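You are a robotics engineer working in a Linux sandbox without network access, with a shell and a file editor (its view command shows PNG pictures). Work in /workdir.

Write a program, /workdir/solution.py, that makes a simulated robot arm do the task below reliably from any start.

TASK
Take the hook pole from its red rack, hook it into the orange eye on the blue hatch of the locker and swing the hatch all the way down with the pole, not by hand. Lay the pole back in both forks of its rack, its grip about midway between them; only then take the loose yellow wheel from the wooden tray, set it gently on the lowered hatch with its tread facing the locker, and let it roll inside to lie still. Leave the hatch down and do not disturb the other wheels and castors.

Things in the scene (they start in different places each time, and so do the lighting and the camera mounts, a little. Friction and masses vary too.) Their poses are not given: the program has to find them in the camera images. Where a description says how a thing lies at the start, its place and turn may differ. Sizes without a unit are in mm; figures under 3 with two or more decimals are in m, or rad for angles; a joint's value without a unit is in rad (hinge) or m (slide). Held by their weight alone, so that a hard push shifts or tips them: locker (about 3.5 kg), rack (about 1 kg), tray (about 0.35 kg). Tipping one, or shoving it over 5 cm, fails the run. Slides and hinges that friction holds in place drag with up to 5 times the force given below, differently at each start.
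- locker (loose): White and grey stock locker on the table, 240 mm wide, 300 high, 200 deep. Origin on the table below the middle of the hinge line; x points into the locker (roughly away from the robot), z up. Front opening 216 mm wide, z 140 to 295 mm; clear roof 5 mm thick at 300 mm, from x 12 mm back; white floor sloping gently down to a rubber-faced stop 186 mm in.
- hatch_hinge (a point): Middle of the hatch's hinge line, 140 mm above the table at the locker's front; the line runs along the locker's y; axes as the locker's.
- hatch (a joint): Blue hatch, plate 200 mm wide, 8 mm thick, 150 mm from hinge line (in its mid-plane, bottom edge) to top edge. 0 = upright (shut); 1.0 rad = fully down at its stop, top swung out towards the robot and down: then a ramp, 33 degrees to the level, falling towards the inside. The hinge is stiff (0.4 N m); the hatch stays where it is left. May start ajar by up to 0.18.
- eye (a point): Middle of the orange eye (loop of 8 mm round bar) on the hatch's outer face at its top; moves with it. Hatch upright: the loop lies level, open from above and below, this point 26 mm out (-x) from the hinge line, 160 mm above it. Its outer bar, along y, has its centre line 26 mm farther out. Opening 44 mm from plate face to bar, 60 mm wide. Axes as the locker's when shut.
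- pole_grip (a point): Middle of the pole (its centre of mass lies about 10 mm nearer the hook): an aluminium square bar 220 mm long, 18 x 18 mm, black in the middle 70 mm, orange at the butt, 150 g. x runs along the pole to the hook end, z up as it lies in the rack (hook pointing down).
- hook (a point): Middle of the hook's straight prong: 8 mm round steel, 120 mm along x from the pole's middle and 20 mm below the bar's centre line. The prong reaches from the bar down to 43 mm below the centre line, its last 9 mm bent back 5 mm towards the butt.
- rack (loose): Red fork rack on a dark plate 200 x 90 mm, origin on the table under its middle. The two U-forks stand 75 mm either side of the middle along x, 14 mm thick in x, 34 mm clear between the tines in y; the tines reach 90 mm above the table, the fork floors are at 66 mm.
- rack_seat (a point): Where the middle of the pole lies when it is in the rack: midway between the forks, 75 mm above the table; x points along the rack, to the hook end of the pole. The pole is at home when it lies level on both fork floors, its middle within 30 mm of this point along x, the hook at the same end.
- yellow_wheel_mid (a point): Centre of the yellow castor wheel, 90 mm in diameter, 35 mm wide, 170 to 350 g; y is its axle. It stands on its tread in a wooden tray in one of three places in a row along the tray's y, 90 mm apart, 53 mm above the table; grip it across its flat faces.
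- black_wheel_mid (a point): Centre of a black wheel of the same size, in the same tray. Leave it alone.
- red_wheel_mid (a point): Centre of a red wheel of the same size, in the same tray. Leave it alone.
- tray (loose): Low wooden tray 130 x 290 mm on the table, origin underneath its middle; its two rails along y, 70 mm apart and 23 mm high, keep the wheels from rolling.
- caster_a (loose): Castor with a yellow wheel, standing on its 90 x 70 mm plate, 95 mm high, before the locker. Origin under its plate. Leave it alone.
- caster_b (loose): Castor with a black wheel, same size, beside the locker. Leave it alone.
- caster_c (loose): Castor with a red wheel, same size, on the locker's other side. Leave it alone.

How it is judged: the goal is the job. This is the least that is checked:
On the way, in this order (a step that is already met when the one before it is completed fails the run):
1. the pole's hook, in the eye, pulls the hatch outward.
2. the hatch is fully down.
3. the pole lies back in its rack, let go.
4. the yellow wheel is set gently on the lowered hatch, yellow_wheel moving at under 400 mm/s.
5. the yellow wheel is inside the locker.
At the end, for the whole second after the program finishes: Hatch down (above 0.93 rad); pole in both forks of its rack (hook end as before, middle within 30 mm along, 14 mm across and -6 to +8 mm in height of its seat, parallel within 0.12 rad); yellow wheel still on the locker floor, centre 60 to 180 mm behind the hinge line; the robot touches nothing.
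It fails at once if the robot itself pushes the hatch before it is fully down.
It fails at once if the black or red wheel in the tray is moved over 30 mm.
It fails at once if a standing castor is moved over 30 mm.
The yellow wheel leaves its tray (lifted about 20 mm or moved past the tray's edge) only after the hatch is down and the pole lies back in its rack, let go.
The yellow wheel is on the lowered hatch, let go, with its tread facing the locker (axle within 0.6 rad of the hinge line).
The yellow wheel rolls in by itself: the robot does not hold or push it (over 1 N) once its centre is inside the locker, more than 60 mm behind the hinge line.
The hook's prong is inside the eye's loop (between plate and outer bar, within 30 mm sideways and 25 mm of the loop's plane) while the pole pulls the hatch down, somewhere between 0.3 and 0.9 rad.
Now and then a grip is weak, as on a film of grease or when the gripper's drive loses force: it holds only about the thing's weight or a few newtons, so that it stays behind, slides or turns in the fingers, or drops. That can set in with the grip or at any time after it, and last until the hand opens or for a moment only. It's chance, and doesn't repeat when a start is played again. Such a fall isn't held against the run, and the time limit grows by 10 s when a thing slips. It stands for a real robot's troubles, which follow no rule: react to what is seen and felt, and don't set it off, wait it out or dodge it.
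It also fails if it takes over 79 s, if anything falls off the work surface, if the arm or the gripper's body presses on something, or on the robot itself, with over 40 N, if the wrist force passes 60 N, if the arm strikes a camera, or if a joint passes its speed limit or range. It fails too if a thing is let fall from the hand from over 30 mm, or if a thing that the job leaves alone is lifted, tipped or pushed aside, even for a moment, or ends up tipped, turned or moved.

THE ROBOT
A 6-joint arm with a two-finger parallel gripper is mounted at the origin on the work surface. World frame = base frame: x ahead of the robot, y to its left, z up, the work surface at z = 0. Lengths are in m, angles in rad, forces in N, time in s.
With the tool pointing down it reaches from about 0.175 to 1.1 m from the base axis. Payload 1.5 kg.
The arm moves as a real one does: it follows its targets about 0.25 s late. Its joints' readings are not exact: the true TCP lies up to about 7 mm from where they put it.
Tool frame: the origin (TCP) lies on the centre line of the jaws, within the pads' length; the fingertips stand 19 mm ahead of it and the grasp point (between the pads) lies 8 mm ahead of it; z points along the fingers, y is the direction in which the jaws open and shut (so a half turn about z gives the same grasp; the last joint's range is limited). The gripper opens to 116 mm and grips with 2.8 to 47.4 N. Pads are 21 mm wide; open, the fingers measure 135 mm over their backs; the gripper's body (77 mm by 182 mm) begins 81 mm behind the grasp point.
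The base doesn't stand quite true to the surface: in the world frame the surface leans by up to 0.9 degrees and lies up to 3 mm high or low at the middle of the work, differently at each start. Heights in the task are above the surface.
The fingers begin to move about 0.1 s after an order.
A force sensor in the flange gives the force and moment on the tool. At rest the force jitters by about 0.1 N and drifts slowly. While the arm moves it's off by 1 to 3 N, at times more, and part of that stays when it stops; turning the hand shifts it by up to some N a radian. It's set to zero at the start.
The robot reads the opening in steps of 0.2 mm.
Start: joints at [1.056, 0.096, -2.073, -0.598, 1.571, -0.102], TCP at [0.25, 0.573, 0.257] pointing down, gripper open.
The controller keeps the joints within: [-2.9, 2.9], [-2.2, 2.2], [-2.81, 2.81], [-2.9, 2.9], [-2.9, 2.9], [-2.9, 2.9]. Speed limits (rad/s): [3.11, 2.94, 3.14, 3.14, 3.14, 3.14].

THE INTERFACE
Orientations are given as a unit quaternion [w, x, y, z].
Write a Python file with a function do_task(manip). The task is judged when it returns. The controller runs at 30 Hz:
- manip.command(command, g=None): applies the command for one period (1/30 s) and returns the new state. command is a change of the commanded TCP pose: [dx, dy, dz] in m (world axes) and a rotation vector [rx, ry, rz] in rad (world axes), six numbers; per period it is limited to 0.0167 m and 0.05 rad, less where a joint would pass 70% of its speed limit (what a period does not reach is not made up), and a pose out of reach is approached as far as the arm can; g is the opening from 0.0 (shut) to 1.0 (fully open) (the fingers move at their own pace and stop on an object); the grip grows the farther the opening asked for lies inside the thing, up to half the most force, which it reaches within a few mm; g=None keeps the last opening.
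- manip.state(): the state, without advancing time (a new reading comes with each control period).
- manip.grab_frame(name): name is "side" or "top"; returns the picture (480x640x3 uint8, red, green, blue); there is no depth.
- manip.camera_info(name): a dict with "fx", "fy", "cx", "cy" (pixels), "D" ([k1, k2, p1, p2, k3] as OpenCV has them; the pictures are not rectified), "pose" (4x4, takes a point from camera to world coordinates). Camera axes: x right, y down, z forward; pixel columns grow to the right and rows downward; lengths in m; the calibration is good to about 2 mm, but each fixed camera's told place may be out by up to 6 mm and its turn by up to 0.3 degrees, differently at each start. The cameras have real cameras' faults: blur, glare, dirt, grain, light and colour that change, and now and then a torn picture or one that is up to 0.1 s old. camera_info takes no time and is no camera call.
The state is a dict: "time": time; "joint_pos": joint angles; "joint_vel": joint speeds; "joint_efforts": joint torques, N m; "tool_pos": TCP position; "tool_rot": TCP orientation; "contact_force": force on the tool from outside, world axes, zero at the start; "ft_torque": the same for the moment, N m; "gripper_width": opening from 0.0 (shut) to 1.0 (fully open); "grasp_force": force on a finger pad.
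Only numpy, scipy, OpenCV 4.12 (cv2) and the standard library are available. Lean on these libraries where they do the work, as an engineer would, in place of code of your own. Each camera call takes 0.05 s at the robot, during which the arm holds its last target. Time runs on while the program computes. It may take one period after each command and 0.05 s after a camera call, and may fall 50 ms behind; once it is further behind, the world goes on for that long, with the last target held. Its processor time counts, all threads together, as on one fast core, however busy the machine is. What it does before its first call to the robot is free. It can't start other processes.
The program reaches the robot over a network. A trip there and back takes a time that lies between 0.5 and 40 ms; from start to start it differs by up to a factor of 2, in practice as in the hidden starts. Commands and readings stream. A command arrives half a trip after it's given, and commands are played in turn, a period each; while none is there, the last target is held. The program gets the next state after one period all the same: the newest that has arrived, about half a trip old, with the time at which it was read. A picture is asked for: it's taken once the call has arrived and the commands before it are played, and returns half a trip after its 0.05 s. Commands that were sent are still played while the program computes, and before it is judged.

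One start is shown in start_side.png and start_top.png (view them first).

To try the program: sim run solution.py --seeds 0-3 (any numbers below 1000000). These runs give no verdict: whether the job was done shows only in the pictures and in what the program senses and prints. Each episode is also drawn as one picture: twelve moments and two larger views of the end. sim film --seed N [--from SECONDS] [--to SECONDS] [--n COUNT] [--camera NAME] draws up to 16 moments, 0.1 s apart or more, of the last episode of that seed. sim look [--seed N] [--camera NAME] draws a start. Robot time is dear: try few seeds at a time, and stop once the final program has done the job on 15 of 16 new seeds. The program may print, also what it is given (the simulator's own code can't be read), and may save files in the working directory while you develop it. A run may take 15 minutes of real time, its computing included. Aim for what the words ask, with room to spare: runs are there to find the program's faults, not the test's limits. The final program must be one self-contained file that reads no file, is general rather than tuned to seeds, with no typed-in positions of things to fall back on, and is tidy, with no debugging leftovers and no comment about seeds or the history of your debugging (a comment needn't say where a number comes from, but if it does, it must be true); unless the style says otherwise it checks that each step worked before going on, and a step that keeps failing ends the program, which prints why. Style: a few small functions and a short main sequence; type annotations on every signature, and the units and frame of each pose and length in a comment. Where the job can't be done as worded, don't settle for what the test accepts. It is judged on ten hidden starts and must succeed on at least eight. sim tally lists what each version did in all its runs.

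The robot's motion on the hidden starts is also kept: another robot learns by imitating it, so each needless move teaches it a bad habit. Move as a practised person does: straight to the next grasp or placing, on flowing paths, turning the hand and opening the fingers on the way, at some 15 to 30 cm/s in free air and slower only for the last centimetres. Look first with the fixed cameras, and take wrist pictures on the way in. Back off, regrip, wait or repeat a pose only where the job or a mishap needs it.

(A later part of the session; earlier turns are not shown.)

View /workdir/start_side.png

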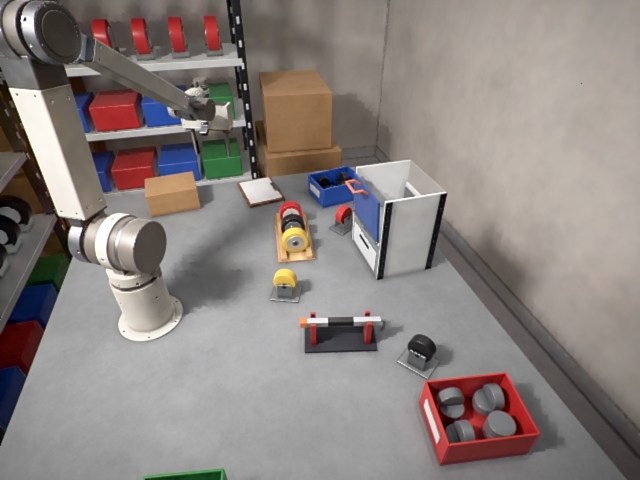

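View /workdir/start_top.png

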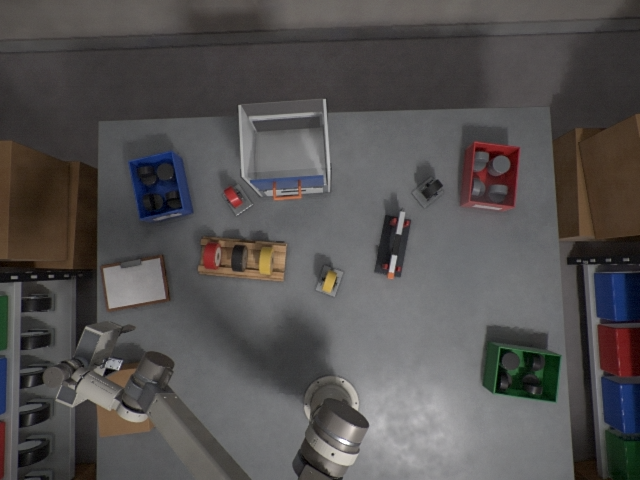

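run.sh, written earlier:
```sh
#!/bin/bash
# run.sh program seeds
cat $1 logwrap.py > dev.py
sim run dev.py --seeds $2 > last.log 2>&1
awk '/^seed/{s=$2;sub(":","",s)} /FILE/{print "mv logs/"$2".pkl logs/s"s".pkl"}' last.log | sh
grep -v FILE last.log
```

```bash
cd /workdir && ls && cat part_vision.py
```

```bash
cd /workdir && sed -n 1,380p part_task.py
```

```bash
cd /workdir && sed -n '381,$p' part_task.py; cat run.sh logwrap.py
```

```text
R.pkl
a.png
all_side.png
all_top.png
b.png
data
dev.py
g.log
grab.py
last.log
locker.png
logs
logwrap.py
o8
ov.py
ov2.py
p1.py
p2.py
part_task.py
part_vision.py
pics
plot.png
plot.py
proto.py
rack.png
run.sh
start_side.png
start_top.png
t1.py
t10.py
t11.py
t12.py
t13.py
t14.py
t2.py
t3.py
t4.py
t5.py
t6.py
t7.py
t8.py
t9.py
tray.png
vis.py
"""Lower a locker's hatch with a hook pole, rack the pole, and roll the yellow wheel in.

Lengths are in m, angles in rad, forces in N and times in s, unless a comment says mm.
A pose is a 4x4 matrix, in the world frame unless a comment names another one.
The hand frame is the tool frame turned over: origin at the TCP, z back up the fingers,
y along the jaws' travel. A grip is the hand's pose in the frame of the thing it holds.
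"""
from __future__ import annotations

import copy
import itertools
from typing import Any, Callable, Sequence

import cv2
import numpy as np
from scipy.optimize import minimize
from scipy.spatial import ConvexHull
from scipy.spatial.transform import Rotation

Array = np.ndarray
Span = tuple[float, float]
inv = np.linalg.inv


class Mishap(Exception):
    """A step did not work, but may if it is tried again; the message says why."""


class Lost(Mishap):
    """A mishap after which the thing has to be looked for."""


class Stop(Exception):
    """The job cannot go on; the message says why."""


# ---------------------------------------------------------------- geometry

def pose(x: float = 0, y: float = 0, z: float = 0,
         yaw: float = 0, pitch: float = 0, roll: float = 0) -> Array:
    """Pose from a position (m) and z-y-x Euler angles (rad); negative pitch raises the x axis."""
    return poses(np.array([[x, y, z, yaw, pitch, roll]], float))[0]


def poses(rows: Array) -> Array:
    """Poses (N, 4, 4) from rows of x, y, z (m), yaw, pitch, roll (rad)."""
    result = np.tile(np.eye(4), (len(rows), 1, 1))
    result[:, :3, :3] = Rotation.from_euler("ZYX", rows[:, 3:]).as_matrix()
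    result[:, :3, 3] = rows[:, :3]
    return result


def coords(frame: Array) -> Array:
    """x, y, z (m), yaw, pitch, roll (rad) of a pose."""
    return np.r_[frame[:3, 3], Rotation.from_matrix(frame[:3, :3]).as_euler("ZYX")]


def apply(frame: Array, points: Any) -> Array:
    """Points (m) given in a frame, expressed in that frame's parent."""
    return np.asarray(points) @ frame[:3, :3].T + frame[:3, 3]


def raised(frame: Array, height: float) -> Array:
    """A pose moved up the world's z by height (m)."""
    return pose(z=height) @ frame


def grid(*axes: Any) -> Array:
    """Every combination of the axes' values, one in each row."""
    return np.stack(np.meshgrid(*axes, indexing="ij"), -1).reshape(-1, len(axes)).astype(float)


def around(reach: float, step: float) -> Array:
    """Even steps from -reach to +reach."""
    return np.arange(-round(reach / step), round(reach / step) + 1) * step


# ---------------------------------------------------------------- models of the things

RGB = {"table": (135, 135, 135), "dark": (40, 40, 42), "red": (185, 45, 45),
       "orange": (225, 120, 55), "metal": (190, 190, 190), "blue": (55, 80, 150),
       "white": (190, 190, 185), "wood": (175, 130, 80), "yellow": (205, 185, 55),
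       "rubber": (90, 90, 90), "hub": (150, 140, 125)}


class Part:
    """A convex solid of one colour, fixed to one link of a thing."""

    def __init__(self, link: int, colour: str, corners_mm: Array) -> None:
        self.link, self.colour = link, colour
        self.corners = corners_mm / 1000  # m, link frame
        self.planes = np.unique(ConvexHull(self.corners).equations.round(6), axis=0)


def box(link: int, colour: str, x: Span, y: Span, z: Span) -> Part:
    """A box from its spans (mm, link frame)."""
    return Part(link, colour, grid(x, y, z))


def rod(link: int, colour: str, a: Sequence[float], b: Sequence[float], radius: float) -> Part:
    """A round bar from a to b (mm, link frame), radius in mm."""
    across = np.linalg.svd(np.subtract(b, a)[None])[2][1:]
    turn = np.linspace(0, 2 * np.pi, 8 if radius < 10 else 20, endpoint=False)
    ring = radius * np.c_[np.cos(turn), np.sin(turn)] @ across
    return Part(link, colour, np.vstack([ring + a, ring + b]))


def pole_parts(link: int) -> list[Part]:
    """The pole's banded bar; origin at its middle, x towards the hook."""
    bands = {(-110, -92): "orange", (-92, -35): "metal", (-35, 35): "dark", (35, 110): "metal"}
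    return [box(link, colour, x, (-9, 9), (-9, 9)) for x, colour in bands.items()]


def wheel_parts(link: int, colour: str) -> list[Part]:
    """A wheel; origin at its centre, y along its axle."""
    return [rod(link, colour, (0, -17.5, 0), (0, 17.5, 0), 45),
            rod(link, "hub", (0, -18, 0), (0, 18, 0), 33)]


def tray_parts(colours: Sequence[str]) -> list[Part]:
    """The tray, with wheels of these colours in order along its y."""
    return [box(0, "wood", (-65, 65), (-145, 145), (0, 8)),
            *(box(0, "wood", x, (-145, 145), (8, 23)) for x in ((-55, -35), (35, 55))),
            *(part for k, colour in enumerate(colours) for part in wheel_parts(k + 1, colour))]


# Spans and points in mm, each in the frame of its link (see the *_links functions).
RACK = [box(0, "dark", (-100, 100), (-45, 45), (0, 8)),
        *(box(0, "red", x, y, (8, top)) for x in ((-82, -68), (68, 82))
          for y, top in (((-27, -17), 90), ((-17, 17), 66), ((17, 27), 90)))]
HATCH = [box(1, "blue", (-4, 4), (-100, 100), (4, 150)),
         rod(1, "orange", (-52, -38, 160), (-52, 38, 160), 4),
         *(rod(1, "orange", (-24, y, 160), (x, y, z), 4)
           for y in (-34, 34) for x, z in ((-52, 160), (-4, 144)))]
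LOCKER = [*HATCH,
          *(box(0, "white", (0, 202), y, (0, 300)) for y in ((-120, -108), (108, 120))),
          *(box(0, "dark", x, y, (0, 299))
            for x in ((-1, 22), (180, 203)) for y in ((-123, -120), (120, 123))),
          box(0, "white", (3, 192), (-108, 108), (0, 130)),
          box(0, "white", (192, 202), (-108, 108), (0, 216)),
          box(0, "rubber", (187, 192), (-104, 104), (130, 212))]
# The hand, as a model's last link, only masks what lies behind it.
GRIPPER = [box(-1, "hidden", (-30, 30), (-95, 95), (68, 160)),
           box(-1, "hidden", (-60, 30), (-30, 30), (60, 260)),
           *(box(-1, "hidden", (-14, 14), y, (-22, 70)) for y in ((-28, -9), (9, 28)))]


def rack_links(q: Array) -> Array:
    """Poses of rack and pole, from x, y (m), yaw of the rack (world) and the pole (rack frame)."""
    rack = pose(q[0], q[1], 0, q[2])
    return np.array([rack, rack @ pose(q[3], q[4], 0.075, q[5])])


def locker_links(q: Array) -> Array:
    """Poses of locker and hatch (origin on the hinge), from x, y (m, world), yaw, hatch angle."""
    locker = pose(q[0], q[1], 0, q[2])
    return np.array([locker, locker @ pose(z=0.14, pitch=-q[3])])


def tray_links(q: Array) -> Array:
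    """Poses of tray and wheels, from x, y (m, world), yaw and each wheel's x, y off its place."""
    tray = pose(q[0], q[1], 0, q[2])
    return np.array([tray, *(tray @ pose(x, y + 0.09 * (k - 1), 0.053)
                             for k, (x, y) in enumerate(q[3:].reshape(3, 2)))])


# ---------------------------------------------------------------- vision

SEARCH_X, SEARCH_Y = (0.2, 0.85), (-0.52, 0.52)  # m, world: the area that is searched
GRAIN = 80  # colour variance below which a stretch of picture counts as blank
CAMERA_ERROR = (0.004, 0.004, 0.001, 0.006, 0.006, 0.003)  # m, world xyz, top then side


def opponent(rgb: Any) -> Array:
    """Colours as brightness, red minus green, and yellow minus blue."""
    mix = np.float32([[1 / 6, 1, 0.5], [1 / 6, -1, 0.5], [1 / 6, 0, -1]])
    return np.asarray(rgb, np.float32) @ mix


class View:
    """A rectified picture, white-balanced on the table.

    shift (m, world) is how far this camera sees things from where they are taken to be.
    """

    def __init__(self, manip: Any, name: str, shift: Array, count: int) -> None:
        info = manip.camera_info(name)
        matrix = np.array([[info["fx"], 0, info["cx"]], [0, info["fy"], info["cy"]], [0, 0, 1]])
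        frames = [manip.grab_frame(name) for _ in range(count)]
        frame = np.sort(frames, axis=0)[count // 2] if count > 1 else frames[0]
        rgb = cv2.undistort(frame, matrix, np.asarray(info["D"]))
        camera = pose(*-shift) @ info["pose"]
        self.centre = camera[:3, 3]  # m, world
        self.projection = matrix @ inv(camera)[:3]
        table = self.project(grid(np.linspace(0.2, 0.7, 30), around(0.4, 0.02), [0]))
        grey = np.median(read(rgb, table), axis=0)
        self.image = cv2.GaussianBlur(opponent(rgb * np.float32(135 / grey)), (0, 0), 0.6)

    def shifted(self, shift: Array) -> View:
        """The same view, allowing for a further shift (m, world)."""
        moved = copy.copy(self)
        moved.centre, moved.projection = self.centre - shift, self.projection @ pose(*shift)
        return moved

    def without(self, backdrop: View) -> View:
        """The same view with all that still looks as in the backdrop faded to the table's grey."""
        change = np.linalg.norm(cv2.blur(self.image - backdrop.image, (3, 3)), axis=2, keepdims=True)
        grey, bare = opponent(RGB["table"]), copy.copy(self)
        bare.image = grey + (self.image - grey) * np.clip((change - 8) / 16, 0, 1)
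        return bare

    def halved(self) -> View:
        """The same view at half the resolution."""
        small = copy.copy(self)
        small.image, small.projection = cv2.pyrDown(self.image), self.projection * [[0.5], [0.5], [1]]
        return small

    def project(self, points: Array) -> Array:
        """Pixels of points (m, world)."""
        h = points @ self.projection[:, :3].T + self.projection[:, 3]
        return h[:, :2] / h[:, 2:]


def read(image: Array, pixels: Array) -> Array:
    """Colours of a picture at pixel positions (N, 2)."""
    return cv2.remap(image, np.float32(pixels)[None], None, cv2.INTER_LINEAR,
                     borderMode=cv2.BORDER_REPLICATE)[0]


def look(manip: Any, shifts: Array, count: int = 1) -> list[View]:
    """The top and the side view, each the median of count pictures."""
    return [View(manip, name, shift, count) for name, shift in zip(("top", "side"), shifts)]


def render(view: View, parts: list[Part], links: Array) -> tuple[Array, Array, Array]:
    """Ray-cast a model. For each pixel round it: ray (world), depth (m), 8 * part + face."""
    corners = [view.project(apply(links[part.link], part.corners)) for part in parts]
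    shown = np.vstack([c for c, part in zip(corners, parts) if part.colour != "hidden"])
    low, high = np.floor(shown.min(0)) - 3, shown.max(0) + 4
    u, v = np.meshgrid(np.arange(low[0], high[0]), np.arange(low[1], high[1]))
    rays = np.dstack([u, v, np.ones_like(u)]).reshape(-1, 3) @ inv(view.projection[:, :3]).T
    depth, label = np.full(u.size, np.inf), np.full(u.size, -8)
    for index, (part, pixels) in enumerate(zip(parts, corners)):
        hull = cv2.convexHull(np.int32(np.round(pixels - low)))
        mask = cv2.fillConvexPoly(np.zeros(u.shape, np.uint8), hull, 1)
        near = np.flatnonzero(cv2.dilate(mask, None))
        planes = part.planes @ inv(links[part.link])
        slope = planes[:, :3] @ rays[near].T + 1e-12
        reach = -(planes @ np.r_[view.centre, 1])[:, None] / slope
        entry, leave = np.where(slope < 0, reach, -np.inf), np.where(slope > 0, reach, np.inf)
        hit = entry.max(0) < np.minimum(leave.min(0), depth[near])
        depth[near[hit]] = entry.max(0)[hit]
        label[near[hit]] = 8 * index + entry[:, hit].argmax(0) * (len(planes) == 6)
    return rays, depth, label.reshape(u.shape)


class Outline:
    """Samples on both sides of a model's visible edges in one view."""

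    def __init__(self, view: View, parts: list[Part], links: Array) -> None:
        rays, depth, label = render(view, parts, links)
        gap, nearest = cv2.distanceTransformWithLabels(
            np.uint8(label < 0), cv2.DIST_L2, 3, labelType=cv2.DIST_LABEL_PIXEL)
        nearest = np.flatnonzero(label >= 0)[nearest.ravel() - 1]
        owner = label.ravel()[nearest] // 8
        edges = cv2.morphologyEx(np.float32(label), cv2.MORPH_GRADIENT, np.ones((7, 7), np.uint8))
        shown = np.array([part.colour != "hidden" for part in parts])[owner]
        keep = ((edges > 0) & (gap < 3.2)).ravel() & shown
        row, column = np.indices(label.shape) // 10
        self.points = view.centre + rays[keep] * depth[nearest[keep], None]  # m, world
        self.link = np.array([part.link for part in parts])[owner[keep]]
        self.part = label.ravel()[keep] // 8  # -1 for the background
        # A cell is a square of 10 pixels; a patch is one face's share of a cell.
        self.cell = np.unique((1000 * row + column).ravel()[keep], return_inverse=True)[1]
        self.patch = np.unique(1000 * self.cell + label.ravel()[keep], return_inverse=True)[1]
        names = np.array([part.colour for part in parts] + ["table"])[self.part]
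        _, kind, size = np.unique(names, return_inverse=True, return_counts=True)
        self.weight = size[kind] ** -0.6 / np.sum(size ** 0.4)  # favours the rarer colours

    def colours(self, parts: list[Part]) -> Array:
        """The colour that each sample should have."""
        return opponent([RGB.get(part.colour, RGB["table"]) for part in parts]
                        + [RGB["table"]])[self.part]


def correlate(view: View, variants: list[list[Part]], links: Array, motions: Array,
              count: int, blur: float) -> Array:
    """Colour correlation (-1 to 1) with a view, for each motion (N, 4, 4, world) of a model
    and each of its variants, which differ in colour only."""
    outline = Outline(view, variants[0], links)
    if len(outline.points) == 0:
        return np.zeros((len(motions), len(variants)))
    pick = np.searchsorted(np.cumsum(outline.weight), (np.arange(count) + 0.5) / count)
    points = np.float32(np.c_[outline.points[pick], np.ones(count)]).T
    models = np.array([outline.colours(parts)[pick] for parts in variants])
    models = (models - models.mean(1, keepdims=True)).reshape(len(variants), -1)
    models /= np.linalg.norm(models, axis=1, keepdims=True) + 1
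    image = cv2.GaussianBlur(view.image, (0, 0), blur)
    channels = np.tile(np.eye(3, dtype=np.float32), (count, 1))
    scores = []
    for batch in np.array_split(motions, len(motions) // 1000 + 1):
        u, v, w = np.float32(view.projection @ batch).transpose(1, 0, 2) @ points
        seen = cv2.remap(image, u / w, v / w, cv2.INTER_LINEAR,
                         borderMode=cv2.BORDER_REPLICATE).reshape(len(batch), -1)
        spread = np.einsum("ij,ij->i", seen, seen) - ((seen @ channels) ** 2).sum(1) / count
        scores.append(seen @ models.T / np.sqrt(spread + GRAIN * count)[:, None])
    return np.vstack(scores)


def match(views: list[View], variants: list[list[Part]], links: Array, trials: Array,
          count: int = 400, blur: float = 0.8) -> Array:
    """Mean correlation over the views, for each trial pose of the model's first link."""
    motions = trials @ inv(links[0])
    return np.mean([correlate(view, variants, links, motions, count, blur) for view in views], 0)


def search(views: list[View], variants: list[list[Part]], links: Array,
           yaws: Array) -> list[tuple[float, Array, int]]:
    """Find a thing anywhere in the searched area, turned about the vertical by one of the yaws.

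    links are its link poses when it stands at the origin. Returns the three likeliest places,
    best first, each as the correlation, x, y (m) and yaw (rad) in the world, and the variant.
    """
    spots = grid(np.arange(*SEARCH_X, 0.012), np.arange(*SEARCH_Y, 0.012), [0], yaws, [0], [0])
    middle = pose(np.mean(SEARCH_X), np.mean(SEARCH_Y))
    rough = match(views, variants, middle @ links, poses(spots) @ links[0], 80, 1.5).max(1)
    nudges = grid(around(0.015, 0.005), around(0.015, 0.005), [0], around(0.15, 0.05), [0], [0])
    found = []
    for _ in range(3):
        spot = spots[rough.argmax()]
        rough[np.linalg.norm(spots[:, :2] - spot[:2], axis=1) < 0.05] = -1
        scores = match(views, variants, pose(*spot) @ links, poses(spot + nudges) @ links[0])
        nudge, variant = np.unravel_index(scores.argmax(), scores.shape)
        found.append((scores.max(), (spot + nudges[nudge])[[0, 1, 3]], variant))
    return sorted(found, key=lambda place: -place[0])


def likeness(seen: Array, model: Array, weight: Array) -> tuple[float, Array]:
    """Weighted correlation of seen and model colours, and its gradient in the seen ones."""
    seen, model = seen - weight @ seen, model - weight @ model
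    model = model / np.sqrt(weight @ (model ** 2).sum(1) + 1)
    spread = np.sqrt(weight @ (seen ** 2).sum(1) + GRAIN)
    score = weight @ (seen * model).sum(1) / spread
    return score, weight[:, None] * (model - score * seen / spread) / spread


def contrast(seen: Array, outline: Outline) -> tuple[float, Array]:
    """Mean share of a cell's colour variance that lies between its patches, and its gradient."""
    def mean(values: Array, group: Array) -> Array:
        sums = np.stack([np.bincount(group, column) for column in values.T], axis=1)
        return (sums / np.bincount(group)[:, None]).take(group, axis=0)

    total = seen - mean(seen, outline.cell)
    between = mean(total, outline.patch)
    variance = mean((total ** 2).sum(1, keepdims=True), outline.cell) + GRAIN
    share = mean((between ** 2).sum(1, keepdims=True), outline.cell) / variance
    return share.mean(), 2 * (between - share * total) / variance / len(seen)


def refine(views: list[View], parts: list[Part], links_of: Callable[[Array], Array],
           guess: Array, spread: Sequence[float], shift_scale: float = 1) -> tuple[Array, Array]:
    """Fit a model's parameters, known to about spread, so that its edges lie on the pictures'.

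    Returns the parameters, and for each camera the shift (m, world) with which it sees them.
    """
    size = len(guess)
    scale = np.r_[spread, np.multiply(CAMERA_ERROR, shift_scale)]
    start, x = np.r_[guess, np.zeros(6)], np.zeros(size + 6)

    def seen_links(x: Array, camera: int) -> Array:
        q = start + x * scale
        return pose(*q[size:].reshape(2, 3)[camera]) @ links_of(q[:size])

    for level, trust in (([view.halved() for view in views], 2.0), (views, 0.7)):
        terms = []
        for camera, view in enumerate(level):
            links = seen_links(x, camera)
            outline = Outline(view, parts, links)
            if len(outline.points) == 0:
                continue
            pixels, flow = view.project(outline.points), []
            for nudge in 0.01 * np.eye(len(x)):
                motion = (seen_links(x + nudge, camera) @ inv(links))[outline.link, :3]
                moved = np.einsum("nij,nj->ni", motion[..., :3], outline.points) + motion[..., 3]
                flow.append((view.project(moved) - pixels).ravel() / 0.01)
            terms.append((view.image, outline, outline.colours(parts), pixels, np.transpose(flow)))
        x = climb(terms, x, trust)
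    q = start + x * scale
    return q[:size], q[size:].reshape(2, 3)


def climb(terms: list[tuple], x: Array, trust: float) -> Array:
    """Maximise contrast plus trust times likeness near x (parameters in units of their spread)."""
    curvature = 10 * np.eye(len(x)) + sum(0.1 * flow.T @ flow for *_, flow in terms)
    whiten = inv(np.linalg.cholesky(curvature)).T

    def cost(y: Array) -> tuple[float, Array]:
        step = whiten @ y
        value, gradient = 5 * (x + step) @ (x + step), 10 * (x + step)
        for image, outline, model, origin, flow in terms:
            pixels = origin + (flow @ step).reshape(-1, 2)
            seen = read(image, pixels)
            slopes = [read(image, pixels + d) - read(image, pixels - d) for d in np.eye(2) / 2]
            sharp, sharper = contrast(seen, outline)
            alike, liker = likeness(seen, model, outline.weight)
            pull = np.einsum("nc,dnc->nd", sharper + trust * liker, slopes)
            value -= len(seen) * (sharp + trust * alike)
            gradient -= len(seen) * pull.ravel() @ flow
        return value, gradient @ whiten

    fit = minimize(cost, np.zeros(len(x)), jac=True, method="L-BFGS-B",
                   options={"maxfun": 14, "maxls": 5})
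    return x + whiten @ fit.x
```

```text
# ---------------------------------------------------------------- the scene

def locate(views: list[View], name: str, variants: list[list[Part]],
           links_of: Callable[[Array], Array], joints: Sequence[float],
           spread: Sequence[float]) -> tuple[Array, Array, int]:
    """A standing thing's parameters, the cameras' shifts (m, world) at it, and its variant."""
    score, spot, index = search(views, variants, links_of(np.r_[0, 0, 0, joints]),
                                around(0.6, 0.15))[0]
    if score < 0.3:
        raise Stop(f"cannot find the {name} in the pictures")
    q, shifts = refine(views, variants[index], links_of, np.r_[spot, joints],
                       [0.02, 0.02, 0.1, *spread])
    return q, shifts, index


class Scene:
    """Where the things are (poses in the world). pole is None if it is off its rack."""

    def __init__(self, manip: Any) -> None:
        self.manip = manip
        self.backdrop = views = look(manip, np.zeros((2, 3)), 3)
        q, self.rack_shifts, _ = locate(views, "rack", [RACK + pole_parts(1)], rack_links,
                                        [0, 0, 0], [0.008, 0.004, 0.02])
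        self.rack, self.pole = rack_links(q)
        q, self.locker_shifts, _ = locate(views, "locker", [LOCKER], locker_links, [0.09], [0.1])
        self.locker_spot, self.angle = q[:3], q[3]  # the locker's x, y, yaw; the hatch's angle
        orders = list(itertools.permutations(("yellow", "red", "dark")))
        self.tray_q, self.tray_shifts, order = locate(
            views, "tray", [tray_parts(o) for o in orders], tray_links, [0] * 6, [0.003] * 6)
        self.colours = orders[order]
        self.wheel = tray_links(self.tray_q)[1 + self.colours.index("yellow")]

    def locker_at(self, angle: float) -> Array:
        """Poses (world) of locker and hatch with the hatch at angle (rad)."""
        return locker_links(np.r_[self.locker_spot, angle])


def see_hatch(views: list[View], scene: Scene, low: float, high: float) -> float:
    """The hatch's angle (rad), which lies between low and high."""
    angles = np.arange(max(low, 0), high, 0.01)
    trials = scene.locker_at(0)[1] @ poses(grid([0], [0], [0], [0], -angles, [0]))
    hatch = scene.locker_at(high - 0.1)[1]
    return angles[match(views, [HATCH], np.array([hatch, hatch]), trials).argmax()]


def see_locker(views: list[View], scene: Scene, most: float) -> None:
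    """Update the locker's place and the hatch's angle, which is about most (rad) or less."""
    guess = np.r_[scene.locker_spot, see_hatch(views, scene, scene.angle - 0.3, most + 0.1)]
    q, _ = refine(views, LOCKER, locker_links, guess, [0.01, 0.01, 0.05, 0.05], 0.1)
    scene.locker_spot, scene.angle = q[:3], q[3]
    print("locker", q) #DBG


def see_grip(views: list[View], scene: Scene, hand: Array, grip: Array) -> Array:
    """The grip on the pole, which may have slid or turned in the hand (world) from this grip."""
    views = [view.without(backdrop) for view, backdrop in zip(views, scene.backdrop)]
    parts, links = pole_parts(0) + GRIPPER, np.array([hand @ inv(grip), hand])
    best = expected = coords(grip)
    for slides, lifts, turns in ((around(0.09, 0.006), around(0.008, 0.008), around(1.6, 0.05)),
                                 (around(0.006, 0.002), around(0.004, 0.002), around(0.06, 0.015))):
        rows = best + grid(slides, [0], lifts, [0], turns, [0])
        surprise = np.log1p((((rows - expected) / (0.006, 1, 0.004, 1, 0.12, 1)) ** 2).sum(1))
        scores = match(views, [parts], links, hand @ inv(poses(rows)), 200)[:, 0]
        best = rows[(scores - 0.03 * surprise).argmax()]
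    print("see_grip", (best - expected).round(3), scores.max().round(2)) #DBG
    return pose(*best)


def see_pole_at_home(scene: Scene, count: int) -> bool:
    """Update the pole's pose from count pictures; True if it lies in both forks, about midway."""
    views = look(scene.manip, scene.rack_shifts, count)
    seat, hatch = scene.rack @ pose(z=0.075), scene.locker_at(scene.angle)[1]
    mask = [box(-1, "hidden", (-6, 6), (-103, 103), (0, 153))]  # the hatch
    rows = grid(around(0.06, 0.005), around(0.021, 0.003), [0], around(0.12, 0.04), [0], [0])
    scores = match(views, [pole_parts(0) + mask], np.array([seat, hatch]), seat @ poses(rows))[:, 0]
    scores -= 0.03 * np.log1p(((rows[:, [0, 1, 3]] / (0.008, 0.004, 0.04)) ** 2).sum(1))
    guess = np.r_[coords(scene.rack)[[0, 1, 3]], rows[scores.argmax(), [0, 1, 3]]]
    q, _ = refine(views, RACK + pole_parts(1) + mask, lambda q: np.r_[rack_links(q), [hatch]],
                  guess, [0.003, 0.003, 0.02, 0.01, 0.005, 0.03], 0.1)
    print("in_rack", scores.max().round(2), guess[3:].round(3), (q - np.r_[guess[:3], 0, 0, 0]).round(4)) #DBG
    scene.pole = rack_links(q)[1] if scores.max() > 0.3 else None
    return scene.pole is not None and abs(q[3]) < 0.024 and abs(q[4]) + 0.075 * abs(q[5]) < 0.013


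def see_loose_wheel(scene: Scene) -> Array:
    """The pose (world) of the yellow wheel after it has slipped: in its tray or on the table."""
    views, parts = look(scene.manip, scene.tray_shifts, 3), wheel_parts(0, "yellow")

    def score(views: list[View], wheel: Array) -> float:
        return match(views, [parts], wheel[None], wheel[None]).item()

    link = 1 + scene.colours.index("yellow")
    q, _ = refine(views, tray_parts(scene.colours), tray_links, scene.tray_q,
                  [0.005, 0.005, 0.03] + [0.003, 0.008] * 3, 0.1)
    start = [view.shifted(shift) for view, shift in zip(scene.backdrop, scene.tray_shifts)]
    print("  in tray?", score(views, tray_links(q)[link]), score(start, tray_links(scene.tray_q)[link])) #DBG
    if score(views, tray_links(q)[link]) > 0.7 * score(start, tray_links(scene.tray_q)[link]):
        return tray_links(q)[link]
    found = []
    for lie, yaws in ((pose(z=0.045), around(1.5, 0.25)), (pose(z=0.018, roll=np.pi / 2), [0])):
        for fit, (x, y, yaw), _ in search(views, [parts], lie[None], yaws):
            wheel = pose(x, y, 0, yaw) @ lie
            print("  wheel?", round(fit, 2), coords(wheel), round(score(start, wheel), 2)) #DBG
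            if fit > max(0.4, score(start, wheel) + 0.25):  # the castor was there at the start
                found.append((fit, wheel))
    if not found:
        raise Stop("cannot find the yellow wheel that slipped")
    return max(found, key=lambda place: place[0])[1]


def see_wheel_inside(scene: Scene) -> Array | None:
    """x, y (m, locker frame) of the yellow wheel, seen through the roof; None if it is not in."""
    view = View(scene.manip, "top", scene.locker_shifts[0], 1)
    spots = grid(np.arange(0.005, 0.2, 0.003), around(0.105, 0.003), [0.19])
    yellow = read(view.image, view.project(apply(scene.locker_at(0)[0], spots)))[:, 2]
    yellow -= np.median(yellow)
    peak = np.percentile(yellow, 97)
    if peak < 12:
        return None
    print("inside", round(peak), np.average(spots[:, :2], axis=0, weights=np.clip(yellow / peak - 0.4, 0, 0.4)).round(4)) #DBG
    return np.average(spots[:, :2], axis=0, weights=np.clip(yellow / peak - 0.4, 0, 0.4))


# ---------------------------------------------------------------- the arm

PERIOD = 1 / 30  # s
FAST, MEDIUM, SLOW, CREEP = 0.28, 0.15, 0.07, 0.035  # m/s
TURN_RATE = 0.9  # rad/s
STROKE = 0.116  # m between the pads when fully open
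Leg = tuple[Array, float]  # a hand pose (world) and the speed (m/s) on the way to it


def smooth_path(start: Array, legs: Sequence[Leg], settle: float) -> Array:
    """The hand's coordinates (world) for each period: from start along the legs, with rounded
    corners, and then at rest for settle (s)."""
    points = np.array([start, *(coords(frame) for frame, _ in legs)])
    steps = np.diff(points, axis=0)
    durations = np.maximum(np.linalg.norm(steps[:, :3], axis=1) / [speed for _, speed in legs],
                           np.linalg.norm(steps[:, 3:], axis=1) / TURN_RATE)
    times = np.r_[0, np.cumsum(durations + 1e-6)]
    window = np.hanning(13)[1:-1] / np.hanning(13).sum()
    ticks = np.arange(-9, (times[-1] + settle) / PERIOD + 11) * PERIOD
    return np.transpose([np.convolve(np.interp(ticks, times, column), window, "valid")
                         for column in points.T])


class Arm:
    """Streams smooth paths of the hand to the robot, and watches the grip and the force."""

    def __init__(self, manip: Any) -> None:
        self.manip, self.state = manip, manip.state()
        self.bias = np.zeros(3)  # m, world: where the joints put a point, less where cameras do
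        self.target = coords(self.hand)  # the hand's commanded coordinates, world
        self.opening = STROKE  # m, commanded
        self.held = 0.0  # m, width of the thing in the hand; 0 when it is empty
        self.wrenches = [np.zeros(6)] * 20  # the readings so far: N and N m, hand frame

    @property
    def hand(self) -> Array:
        """The hand's pose (world)."""
        frame = pose(*self.state["tool_pos"] - self.bias)
        frame[:3, :3] = Rotation.from_quat(self.state["tool_rot"], scalar_first=True).as_matrix()
        return frame @ np.diag([1, -1, -1, 1])

    @property
    def width(self) -> float:
        """Gap between the pads (m)."""
        return self.state["gripper_width"] * STROKE

    @property
    def firm(self) -> bool:
        """Whether the pads press with most of their force."""
        return self.state["grasp_force"] > 15

    def wrench(self, count: int = 2, ago: int = 0) -> Array:
        """Mean force (N) and moment (N m), hand frame, over count periods that ended ago back."""
        return np.mean(self.wrenches[-ago - count:][:count], axis=0)

    def jolt(self) -> float:
        """Rise (N), over the last 0.3 s, of the force that pushes back along the fingers."""
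        return (self.wrench(2) - self.wrench(5, 6))[2]

    def step(self, target: Array) -> None:
        """Command the hand's coordinates (world) for one period."""
        old, new = Rotation.from_euler("ZYX", [self.target[3:], target[3:]])
        change = np.r_[target[:3] - self.target[:3], (new * old.inv()).as_rotvec()]
        self.state, self.target = self.manip.command(change, self.opening / STROKE), target
        world = np.array([self.state["contact_force"], self.state["ft_torque"]])
        self.wrenches.append((world @ self.hand[:3, :3]).ravel())

    def wait(self, duration: float, until: Callable[[], bool] = lambda: False) -> None:
        """Hold the target for duration (s), or until until() holds."""
        for _ in range(round(duration / PERIOD)):
            self.step(self.target)
            if until():
                return

    def halt(self) -> None:
        """Take back the lead that the target has on the hand."""
        here = coords(self.hand)
        lead = np.linalg.norm((here - self.target).reshape(2, 3), axis=1)  # m and rad
        for target in np.linspace(self.target, here, int(max(lead / (0.012, 0.03))) + 2)[1:]:
            self.step(target)

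    def check(self, rest: Array) -> None:
        """Raise if the load is lost, or if the force has left rest (N, hand frame) far behind."""
        if self.width < self.held - 0.006:
            self.held = 0.0
            raise Lost("it slipped out of the fingers")
        if np.linalg.norm((self.wrench(3) - rest)[:3]) > 28:
            self.halt()
            raise Stop("the hand ran into something")

    def move(self, *legs: Leg, until: Callable[[], bool] = lambda: False,
             settle: float = 0.0) -> bool:
        """Follow the legs, then wait settle (s) for the hand to arrive.

        Returns True, with the hand still under way, as soon as until() holds.
        """
        rest = np.median(self.wrenches[-20:], axis=0)
        for target in smooth_path(self.target, legs, settle):
            self.step(target)
            if until():
                return True
            self.check(rest)
        return False

    def close_gently(self, width: float) -> float:
        """Close on a thing of this width (m) that slides between the pads.

        Returns how far (m, along the hand's y) it lay off the middle: the pad that meets it first
        puts a moment on the wrist from then on.
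        """
        gaps, twists = [], []
        while self.opening > width - 0.008:
            self.opening = min(self.opening, width + 0.032) - 0.0018
            self.step(self.target)
            if width + 0.0005 < self.width:
                gaps.append((self.width + 0.001 - width) / 2)
                twists.append(self.wrench(1)[3])
        twists = np.clip(twists - np.median(twists[:8]), -0.15, 0.15)
        evidence = np.cumsum(twists[::-1])[::-1] / np.sqrt(np.arange(len(twists), 0, -1))
        onset = np.abs(evidence).argmax()
        print("  close", (np.array(gaps) * 1000).round(0), twists.round(2)) #DBG
        return np.sign(evidence[onset]) * gaps[onset] if abs(evidence[onset]) > 0.06 else 0.0

    def grasp(self, width: float) -> None:
        """Close the fingers and check that they hold a thing of this width (m) firmly."""
        self.opening = 0.0
        self.wait(0.9, lambda: self.firm)
        self.wait(2 * PERIOD)
        if abs(self.width - width) > 0.004 or not self.firm:
            self.release(width + 0.045)
            raise Mishap("the fingers got no firm hold")
        self.held = width

    def release(self, opening: float) -> None:
        """Open the fingers to opening (m), and wait until they are clear of the thing."""
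        clear = min(self.width + 0.01, opening - 0.002)
        self.opening, self.held = opening, 0.0
        self.wait(0.6, lambda: self.width > clear)

    def correct(self, error: Array) -> None:
        """Allow from now on for things lying error (m, world) from where they were seen."""
        self.bias = self.bias + error
        self.target = self.target - np.r_[error, 0, 0, 0]


# ---------------------------------------------------------------- keeping clear of things

MARGIN = 0.022  # m of clearance that a free move aims for
FLOOR = 0.088  # m, world z: a free move keeps MARGIN above this, and so above wheels and castors
# Points (m) on the hand, the pole and the wheel, each in its own frame.
HAND_POINTS = np.vstack([grid((-0.038, 0.038), around(0.091, 0.013), (0.073, 0.11, 0.145)),
                         grid((-0.011, 0.011), (-0.048, 0, 0.048), (-0.019, 0.03)),
                         grid([-0.07], (-0.02, 0.02), [0.065]),
                         grid([0.035], (-0.035, 0.035), (0.19, 0.24))])
POLE_POINTS = np.vstack([grid(np.linspace(-0.11, 0.124, 9), (-0.009, 0.009), (-0.009, 0.009)),
                         [[0.12, 0, -0.043]]])
WHEEL_POINTS = np.array([[0.045 * np.cos(a), y, 0.045 * np.sin(a)]
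                         for a in np.arange(12) * np.pi / 6 for y in (-0.018, 0.018)])
NOTHING = np.zeros((0, 3))


def elbow_room(hands: Array) -> float:
    """Least distance (m), over hand poses (N, 4, 4, world), from the fourth joint to the ball
    round the shoulder that the elbow's limit keeps it out of. The lengths (m) are the arm's."""
    up = hands[:, :3, 2]
    x, y, z = (hands[:, :3, 3] + 0.222 * up).T  # the fifth joint
    radius = np.sqrt(np.maximum(x ** 2 + y ** 2 - 0.064 ** 2, 0))  # in the arm's plane
    bearing = np.arctan2(y, x) - np.arctan2(0.064, radius)
    lean = np.arctan2(up[:, 0] * np.cos(bearing) + up[:, 1] * np.sin(bearing), up[:, 2])
    return np.hypot(radius - 0.169 * np.cos(lean), z + 0.169 * np.sin(lean) - 0.287).min() - 0.16


def clearance(stops: Sequence[Array], load: Array, scene: Scene, angle: float,
              floor: float = -1.0, count: int = 6) -> float:
    """Least room (m) on a straight way through hand poses (world): to the locker with its hatch
    at angle (rad), to the height floor (m), and to the elbow's limit. load (m, hand frame)
    outlines what the hand carries."""
    rows = [coords(stop) for stop in stops]
    hands = poses(np.vstack([np.linspace(a, b, count) for a, b in zip(rows, rows[1:])]))
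    points = np.vstack([HAND_POINTS, load]) @ hands[:, :3, :3].transpose(0, 2, 1)
    points = (points + hands[:, None, :3, 3]).reshape(-1, 3)
    locker, hatch = scene.locker_at(angle)
    gaps = [points[:, 2].min() - floor, elbow_room(hands)]
    for frame, centre, half in ((locker, (0.1, 0, 0.15), (0.102, 0.123, 0.152)),  # boxes, m
                                (hatch, (0, 0, 0.075), (0.004, 0.1, 0.075)),
                                (hatch, (-0.03, 0, 0.155), (0.026, 0.038, 0.009))):
        outside = np.abs(apply(inv(frame), points) - centre) - half
        gaps.append(np.min(np.linalg.norm(np.maximum(outside, 0), axis=1)
                           + np.minimum(outside.max(1), 0)))
    return min(gaps)


def dock(scene: Scene, thing: Array, points: Array, grips: Sequence[Array], height: float,
         angle: float, held: Array | None = None) -> tuple[Array, list[Array]]:
    """Choose how to reach a thing's place (world) that the hatch, at angle (rad), may overhang.

    points (m) outline the thing in its frame. The way in starts height (m) above it and, if need
    be, back along its x. If it is brought there with the grip held, the hand changes from that
    to the chosen grip on the way. Returns the first of the grips that leaves room, or else the
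    roomiest, and the hand's three poses (world) along the way in.
    """
    options = []
    for grip, back in itertools.product(grips, (0, 0.03, 0.06, 0.1)):
        first = grip if held is None else held
        half = pose(*(coords(first) + coords(grip)) / 2)
        way = [raised(thing @ pose(-back) @ first, height),
               raised(thing @ pose(-min(back, 0.02)) @ half, 0.04), thing @ grip]
        room = min(clearance(way[:2], apply(inv(first), points), scene, angle),
                   clearance(way[1:], apply(inv(grip), points), scene, angle))
        options.append((room if room >= MARGIN else room - 0.0001 * len(options), grip, way))
        if room >= MARGIN:
            break
    best = max(options, key=lambda option: option[0]) #DBG
    print("dock", round(best[0], 3), coords(best[1])[4].round(2), (coords(best[2][0]) - coords(best[2][2]))[:3].round(3)) if len(options) > 1 else 0 #DBG
    return max(options, key=lambda option: option[0])[1:]


def route(start: Array, goal: Array, scene: Scene, load: Array = NOTHING) -> list[Leg]:
    """Fast legs between hand poses (world): straight if that is clear, else by a short detour."""
    def room(*stops: Array, count: int) -> float:
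        return clearance(stops, load, scene, scene.angle, FLOOR, count)

    wanted = min(MARGIN, room(start, goal, count=2)) - 0.003
    a, b = coords(start), coords(goal)
    detours = grid(np.arange(-0.15, 0.07, 0.03), [0], (0, 0.03, 0.07), [0], [0], [0])  # m, world
    vias = np.vstack([a + share * (b - a) + detours for share in (0.2, 0.5, 0.8)])
    length = np.linalg.norm((vias - a)[:, :3], axis=1) + np.linalg.norm((vias - b)[:, :3], axis=1)
    best, best_room = [], room(start, goal, count=30)
    for via in poses(vias[length.argsort()]):
        if best_room >= wanted:
            break
        if (via_room := room(start, via, goal, count=14)) > best_room:
            best, best_room = [via], via_room
    print("route", len(best), round(best_room, 3), round(wanted, 3)) if best_room < 0.015 else 0 #DBG
    return [(frame, FAST) for frame in (*best, goal)]


def travel(arm: Arm, scene: Scene, goal: Array) -> list[Leg]:
    """Legs that lift the empty hand out from among the things and bring it to goal (world)."""
    x, y, z, yaw, pitch, roll = arm.target
    if z > 0.125:
        return route(pose(*arm.target), goal, scene)
    _, way = dock(scene, pose(x, y, z, yaw), NOTHING, [pose(pitch=pitch, roll=roll)],
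                  0.165 - z, scene.angle)
    return [(way[1], MEDIUM), (way[0], FAST), *route(way[0], goal, scene)]


def reach_in(arm: Arm, scene: Scene, way: list[Array], opening: float) -> None:
    """Bring the empty hand to the end of a way in (world), setting the opening (m) as it goes."""
    arm.opening = opening
    along, across, up = np.abs(apply(inv(way[2]), arm.hand[:3, 3]))
    astride = along < 0.06 and across < 0.01 and up < 0.03
    legs = [] if astride else [*travel(arm, scene, way[0]), (raised(way[1], -0.015), MEDIUM)]
    arm.move(*legs, (way[2], SLOW), settle=0.12)


def carry_off(arm: Arm, way: list[Array], legs: list[Leg],
```

```text
              until: Callable[[], bool] = lambda: False, settle: float = 0.0) -> bool:
    """Lift a thing out along its way in (world) and go on along the legs, as Arm.move does.

    If the pads lose force before the hand is well away, put the thing down again and let go.
    """
    def weak() -> bool:
        return not arm.firm and np.linalg.norm(arm.hand[:3, 3] - way[2][:3, 3]) < 0.03

    ended = arm.move((way[1], MEDIUM), (way[0], FAST), *legs, settle=settle,
                     until=lambda: weak() or until())
    if weak():
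        arm.halt()
        arm.move((way[2], SLOW), until=lambda: arm.jolt() > 8, settle=0.2)
        arm.release(arm.held + 0.045)
        raise Mishap("the grip went weak")
    return ended


def stand_back(arm: Arm, scene: Scene) -> None:
    """Draw the empty hand towards the base, out of the cameras' way."""
    x, y = arm.target[:2]
    share = max(np.hypot(x, y) - 0.2, 0.28) / np.hypot(x, y)
    arm.release(0.07)
    arm.move(*travel(arm, scene, pose(share * x, share * y, 0.25)), settle=0.2)


# ---------------------------------------------------------------- the pole and the hatch

POLE_WIDTH, POLE_OPENING = 0.018, 0.064  # m
EYE_BAR = (-0.052, 0, 0.16)  # m, hatch frame: middle of the eye's outer bar
CROOK = (0.112, 0, -0.013)  # m, pole frame: where that bar's middle is, snug in the hook
PULL_PITCH = 0.23  # rad, hook end up; much steeper and the butt could reach a castor
HATCH_DOWN = 0.96  # rad: seen at this angle or more, the hatch is at its stop


def pole_grip(pitch: float, along: float = 0.01) -> Array:
    """A grip on the pole, along (m) from its middle, with the hand pitched (rad)."""
    return pose(along, 0, -0.005, pitch=pitch) @ pose(z=0.008)


def hooked(scene: Scene, angle: float, ahead: float = 0, out: float = 0) -> Array:
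    """The pole's pose (world) with the eye's bar in its crook, the hatch being at angle (rad),
    moved by ahead (m) along the pole and by out (m) away from the hinge line."""
    bar = apply(scene.locker_at(angle)[1], np.multiply(EYE_BAR, 1 + out / np.linalg.norm(EYE_BAR)))
    return pose(*bar, scene.locker_spot[2], -PULL_PITCH) @ pose(*np.subtract((ahead, 0, 0), CROOK))


def take_pole(arm: Arm, scene: Scene) -> tuple[Array, list[Array]]:
    """Grasp the pole at its centre of mass. Returns the grip and the way in (world)."""
    pulled = hooked(scene, 1.08, -0.005)
    grips = [grip for grip in map(pole_grip, (0, 0.15, -0.15, 0.3, -0.3))
             if elbow_room((pulled @ grip)[None]) > 0.018] or [pole_grip(0.4)]
    grip, _ = dock(scene, scene.pole, POLE_POINTS, grips, 0.085, 1.0)  # must fit on the way back
    _, way = dock(scene, scene.pole, POLE_POINTS, [grip], 0.085, scene.angle)
    reach_in(arm, scene, way, POLE_OPENING)
    offset = arm.close_gently(POLE_WIDTH)
    print("offset", round(offset, 4)) #DBG
    # Beyond the forks' play of 8 mm the fingers have pushed the rack part of the way along.
    arm.correct(arm.hand[:3, 1] * (offset + np.clip(offset, -0.008, 0.008)) / 2)
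    arm.grasp(POLE_WIDTH)
    return grip, way


def carry_to_eye(arm: Arm, scene: Scene, grip: Array, way: list[Array]) -> Array | None:
    """Bring the hook over the eye. Returns the grip as seen if the pole has slipped, else None."""
    over = hooked(scene, scene.angle) @ pose(0.012, 0, 0.058) @ grip
    carry_off(arm, way, route(way[0], over, scene, apply(inv(grip), POLE_POINTS)), settle=0.12)
    for count in (1, 3):  # bad news is checked with more pictures
        seen = see_grip(look(scene.manip, scene.locker_shifts, count), scene, arm.hand, grip)
        slide, _, _, _, turn, _ = np.abs(coords(seen) - coords(grip))
        if slide < 0.014 and turn < 0.2 and arm.firm:
            return None
    return seen


class Pull:
    """Hooks the pole into the eye from above, swings the hatch down and lifts the hook out."""

    def __init__(self, arm: Arm, scene: Scene, grip: Array) -> None:
        self.arm, self.scene, self.grip = arm, scene, grip
        self.ahead, self.out = 0.0, 0.01  # m, as for hooked(): the hand's offset from the arc
        self.slack = np.zeros(6)  # N and N m, hand frame: the wrench before the prong bears
        self.lag = 0.0  # rad by which the hatch was last seen to trail the hand

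    def hand_at(self, angle: float) -> Array:
        """The hand's pose (world) that holds the hatch at angle (rad)."""
        return hooked(self.scene, angle, self.ahead, self.out) @ self.grip

    def angle(self, hand: Array) -> float:
        """The hatch's angle (rad) if it follows this hand pose (world)."""
        to_hatch = inv(self.scene.locker_at(0)[1]) @ hand @ inv(self.grip)
        x, _, z = apply(to_hatch, np.subtract(CROOK, (self.ahead, 0, 0)))
        return np.arctan2(-x, z) - np.arctan2(-EYE_BAR[0], EYE_BAR[2])

    def tug(self, count: int = 1, ago: int = 0) -> float:
        """Moment (N m) of the pull about the wrist, which is far less noisy than its force."""
        return (self.slack - self.arm.wrench(count, ago))[4]

    def slipping(self) -> bool:
        return self.lag > 0.13 or not self.arm.firm

    def hook_in(self) -> bool:
        """Lower the prong into the eye and draw it back; True once it is felt to meet the bar."""
        arm, start = self.arm, self.scene.angle
        pole = hooked(self.scene, start)
        arm.move((pole @ pose(0.017, 0, 0.035) @ self.grip, MEDIUM),
                 (pole @ pose(0.017, 0, self.out) @ self.grip, SLOW))
        self.slack = arm.wrench(6)
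        met = arm.move((self.hand_at(start), SLOW), (self.hand_at(start + 0.15), SLOW),
                       until=lambda: self.tug() > 0.3)
        early = (inv(self.hand_at(start) @ inv(self.grip)) @ arm.hand @ inv(self.grip))[0, 3]
        self.ahead = np.clip(early, -0.008, 0.008)
        print("ahead", met, round(early, 4), arm.state["time"]) #DBG
        return met

    def watch_hatch(self, angle: float) -> None:
        """Update the lag behind the expected angle (rad); bad news is checked with a second look."""
        for _ in range(2):
            side = View(self.scene.manip, "side", self.scene.locker_shifts[1], 1)
            self.lag = angle - see_hatch([side], self.scene, angle - 0.35, angle + 0.1)
            print("  lag", round(angle, 2), round(self.lag, 2), round(self.tug(), 2)) if self.lag > .05 else 0 #DBG
            if not self.slipping():
                return

    def swing(self) -> None:
        """Follow the eye's arc until the hatch is felt to stop or the grip fails.

        A level pull would drag the locker, so the pole also bears down on the bar: as hard as it
        can, about 3 N, without turning far between the pads.
        """
        arm, aim, elapsed = self.arm, self.angle(pose(*self.arm.target)), PERIOD
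        for period in range(1, round(6 / PERIOD)):
            aim = min(aim + elapsed * (SLOW if aim < 0.98 else CREEP) / np.linalg.norm(EYE_BAR), 1.1)
            before = arm.state["time"]
            arm.step(coords(self.hand_at(aim)))
            arm.check(self.slack)
            angle = self.angle(arm.hand)
            at_stop = angle > 0.94 and self.tug() - self.tug(4, 4) > 0.17
            if at_stop or angle > 1.085 or self.slipping():
                break
            elapsed = np.clip(arm.state["time"] - before, PERIOD, 3 * PERIOD)
            excess = self.grip[2, :3] @ (arm.wrench(3) - self.slack)[:3] - min(2.3, 5 * angle)  # N
            self.out += elapsed * 0.006 * np.clip(excess, -2, 1 if angle < 0.6 else 0)
            # A light pull is either an easy hinge or a weak grip; only a picture tells which.
            if period % 9 == 0 and self.tug(2) < 1.0 and angle < 0.92:
                self.watch_hatch(angle)
        print("pulled", at_stop, round(angle, 3), round(self.tug(), 2), round(self.out, 4), arm.state["time"]) #DBG
        arm.halt()

    def unhook(self, ahead: float) -> None:
        """Move the prong ahead (m, pole frame) to the middle of the eye and lift it out."""
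        pole = self.arm.hand @ inv(self.grip)
        stops = ((0.6 * ahead, 0.006, 0.04), (ahead, 0.016, SLOW), (ahead, 0.035, SLOW),
                 (ahead - 0.014, 0.074, MEDIUM))  # x, z (m, pole frame) and speed (m/s)
        self.arm.move(*((pole @ pose(x, 0, z) @ self.grip, v) for x, z, v in stops), settle=0.1)

    def run(self) -> float:
        """Returns the most (rad) that the hatch's angle can now be."""
        if self.hook_in():
            self.swing()
        else:
            self.lag = 0.15  # the hatch has not followed at all
        if not self.slipping():
            self.unhook(0.016)
            return 1.0
        # Nudging the hook against the plate slides the pole back to where it balances.
        reached = np.clip(self.angle(self.arm.hand) - self.lag, self.scene.angle, 1.0)
        nudged = hooked(self.scene, reached) @ pose(self.ahead + 0.032, 0, 0.008)
        self.arm.move((nudged @ self.grip, SLOW), settle=0.15)
        self.unhook(-0.015)
        return reached


def lower_hatch(arm: Arm, scene: Scene, grip: Array, way: list[Array]) -> Array:
    """Take the pole to the eye and pull the hatch down. Returns the grip as last seen."""
    if (slipped := carry_to_eye(arm, scene, grip, way)) is not None:
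        print("the pole has shifted in the fingers")
        return slipped
    most = Pull(arm, scene, grip).run()
    for count in (1, 3):  # bad news is checked with more pictures
        views = look(scene.manip, scene.locker_shifts, count)
        see_locker(views, scene, most)
        seen = see_grip(views, scene, arm.hand, grip)
        if scene.angle >= HATCH_DOWN and np.abs(seen - grip)[0, 3] < 0.014 and seen[0] @ grip[0] > 0.96:
            break
    return seen


def rack_pole(arm: Arm, scene: Scene, grip: Array) -> None:
    """Lay the pole, held with this grip, in its rack and let go."""
    along, _, _, _, pitch, _ = coords(grip @ pose(z=-0.008))
    seat = scene.rack @ pose(np.clip(along, -0.045, 0.045) - along, 0, 0.075)
    # Where the hand cannot lean as the grip asks, the forks turn the pole level between the pads.
    lean = np.clip(pitch, -0.6, 0.6)
    grips = [pole_grip(p, along) for p in np.arange(lean, -0.7, -0.15)]
    _, way = dock(scene, seat, POLE_POINTS, grips, 0.085, scene.angle, grips[0])
    droop = 0.12 * abs(np.sin(pitch - lean))  # m, of the pole's lower end
    legs = route(arm.hand, raised(way[0], droop), scene, apply(inv(grip), POLE_POINTS))
    for sidestep in (0, 0.008, -0.008):  # m, rack's y: tried in turn if the pole meets a tine
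        low, down = pose(*sidestep * seat[:3, 1]) @ way[1:]
        low = raised(low, droop)
        arm.move(*legs, (low, MEDIUM), (raised(down, 0.012), 0.05), (down, CREEP), settle=0.15,
                 until=lambda: arm.hand[2, 3] < low[2, 3] and arm.jolt() > 8)
        arm.halt()
        print("landed", round(arm.hand[2, 3] - down[2, 3], 4), arm.state["time"]) #DBG
        if arm.hand[2, 3] - down[2, 3] < 0.009:
            arm.release(POLE_OPENING)
            scene.pole = seat
            return
        arm.move((low, SLOW))
        legs = []
    raise Stop("the pole will not go down into its forks")


def use_pole(arm: Arm, scene: Scene, lost: bool) -> None:
    """Take the pole, lower the hatch with it unless that is down already, and put it back."""
    if lost:
        stand_back(arm, scene)
        if see_pole_at_home(scene, 3) and scene.angle >= HATCH_DOWN:
            return
        if scene.pole is None:
            raise Stop("the pole has fallen and does not lie on its rack")
    grip, way = take_pole(arm, scene)
    if scene.angle < HATCH_DOWN:
        grip = lower_hatch(arm, scene, grip, way)
    else:
        arm.move((way[1], MEDIUM), (way[0], MEDIUM), settle=0.2)
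    rack_pole(arm, scene, grip)
    if scene.angle < HATCH_DOWN:
        raise Mishap("the hatch is not down yet")


# ---------------------------------------------------------------- the wheel

WHEEL_WIDTH, WHEEL_OPENING = 0.035, 0.08  # m


def wheel_grip(pitch: float) -> Array:
    """A grip across the wheel's faces at its axle, with the hand pitched (rad)."""
    return pose(pitch=pitch) @ pose(z=0.008)


def over_ramp(scene: Scene, up_slope: float, gap: float) -> Array:
    """The hand's pose (world) that holds the wheel up_slope (m) from the hinge line, with its
    tread gap (m) off the lowered hatch. The hand leans away from the roof."""
    centre = apply(scene.locker_at(1.0)[1], (0.049 + gap, 0, up_slope))
    return pose(*centre, scene.locker_spot[2]) @ wheel_grip(-0.3)


def take_wheel(arm: Arm, scene: Scene) -> tuple[Array, list[Array]]:
    """Grasp the yellow wheel, if the pole is seen at home. Returns the grip and the way in."""
    grips = [wheel_grip(pitch) for pitch in (0, -0.2, 0.2, -0.4, -0.6)]
    grip, way = dock(scene, scene.wheel, WHEEL_POINTS, grips, 0.11, scene.angle)
    reach_in(arm, scene, way, WHEEL_OPENING)
    arm.opening = 0.0
    arm.wait(PERIOD)  # the fingers close while the cameras check the rack, now in plain view
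    if not (see_pole_at_home(scene, 1) or see_pole_at_home(scene, 3)):
        arm.release(WHEEL_OPENING)
        persist(use_pole, arm, scene, lost=scene.pole is None)
        raise Mishap("the pole had to be seen to first")
    arm.grasp(WHEEL_WIDTH)
    return grip, way


def set_on_hatch(arm: Arm, scene: Scene, grip: Array, way: list[Array]) -> None:
    """Carry the wheel to the hatch, lower it until it touches, let go and draw back."""
    down = over_ramp(scene, 0.068, 0)
    legs = route(way[0], over_ramp(scene, 0.14, 0.04), scene, apply(inv(grip), WHEEL_POINTS))

    def touches() -> bool:
        gap = np.linalg.norm(arm.hand[:3, 3] - down[:3, 3])  # m; a wheel that slid touches early
        return gap < 0.07 and arm.jolt() > (2 if gap < 0.016 else 5)

    legs += [(raised(down, 0.02), MEDIUM), (raised(down, -0.025), 0.028)]
    touched = carry_off(arm, way, legs, touches)
    arm.halt()
    print("touch", touched, round(arm.hand[2, 3] - down[2, 3], 4), arm.state["time"]) #DBG
    if not touched and arm.firm:
        raise Stop("the wheel has not met the hatch")
    arm.release(WHEEL_OPENING)
    arm.move((over_ramp(scene, 0.15, 0.04), MEDIUM))


def await_rest(arm: Arm, scene: Scene) -> None:
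    """Watch the wheel until it lies still, well inside the locker."""
    track = []
    for _ in range(25):
        spot = see_wheel_inside(scene)
        track = [] if spot is None else [*track[-3:], spot]
        if len(track) == 4 and np.ptp(track, axis=0).max() < 0.002 and spot[0] > 0.06:
            return
        arm.wait(0.2)
    raise Lost("the wheel has not come to rest inside the locker")


def roll_wheel_in(arm: Arm, scene: Scene, lost: bool) -> None:
    """Take the yellow wheel, set it on the lowered hatch and see it roll inside."""
    if lost:
        stand_back(arm, scene)
        if see_wheel_inside(scene) is not None:
            return await_rest(arm, scene)
        scene.wheel = see_loose_wheel(scene)
        if abs(scene.wheel[2, 1]) > 0.5:
            raise Stop("the wheel has fallen flat and cannot be gripped across its faces")
    set_on_hatch(arm, scene, *take_wheel(arm, scene))
    await_rest(arm, scene)


# ---------------------------------------------------------------- the job

def persist(step: Callable[[Arm, Scene, bool], None], arm: Arm, scene: Scene,
            lost: bool = False) -> None:
    """Do a step, trying it up to three times. lost tells it to look for its thing first."""
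    for _ in range(3):
        try:
            return step(arm, scene, lost)
        except Mishap as why:
            print(f"{step.__name__}: {why}")
            lost = isinstance(why, Lost)
    raise Stop(f"{step.__name__} keeps failing")


def do_task(manip: Any) -> None:
    np.set_printoptions(precision=3, suppress=True, linewidth=250) #DBG
    try:
        scene, arm = Scene(manip), Arm(manip)
        print(coords(scene.pole)[:4], scene.locker_spot, round(scene.angle, 3), coords(scene.wheel)[:4]) #DBG
        persist(use_pole, arm, scene)
        persist(roll_wheel_in, arm, scene)
        print("done: hatch down, pole in its rack, wheel at rest inside")
    except Stop as why:
        print(f"stopped: {why}")
#!/bin/bash
# run.sh program seeds
cat $1 logwrap.py > dev.py
sim run dev.py --seeds $2 > last.log 2>&1
awk '/^seed/{s=$2;sub(":","",s)} /FILE/{print "mv logs/"$2".pkl logs/s"s".pkl"}' last.log | sh
grep -v FILE last.log


class _Log:
    def __init__(s,m): s.m=m; s.rows=[]; s.frames=[]; s.info={c:m.camera_info(c) for c in('top','side')}
    def command(s,c,g=None):
        r=s.m.command(c,g); s.rows.append((np.array(c),g,r)); return r
    def state(s): return s.m.state()
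    def camera_info(s,n): return s.m.camera_info(n)
    def grab_frame(s,n):
        f=s.m.grab_frame(n); s.frames.append((n,s.m.state(),f)); return f
_task=do_task
def do_task(manip):
    import pickle,traceback
    L=_Log(manip)
    try: _task(L)
    except Exception: traceback.print_exc()
    n='%d'%(abs(L.info['top']['pose'][0,3])*1e7); print('FILE',n)
    pickle.dump((L.rows,L.frames,L.info),open('/workdir/logs/%s.pkl'%n,'wb'))
```

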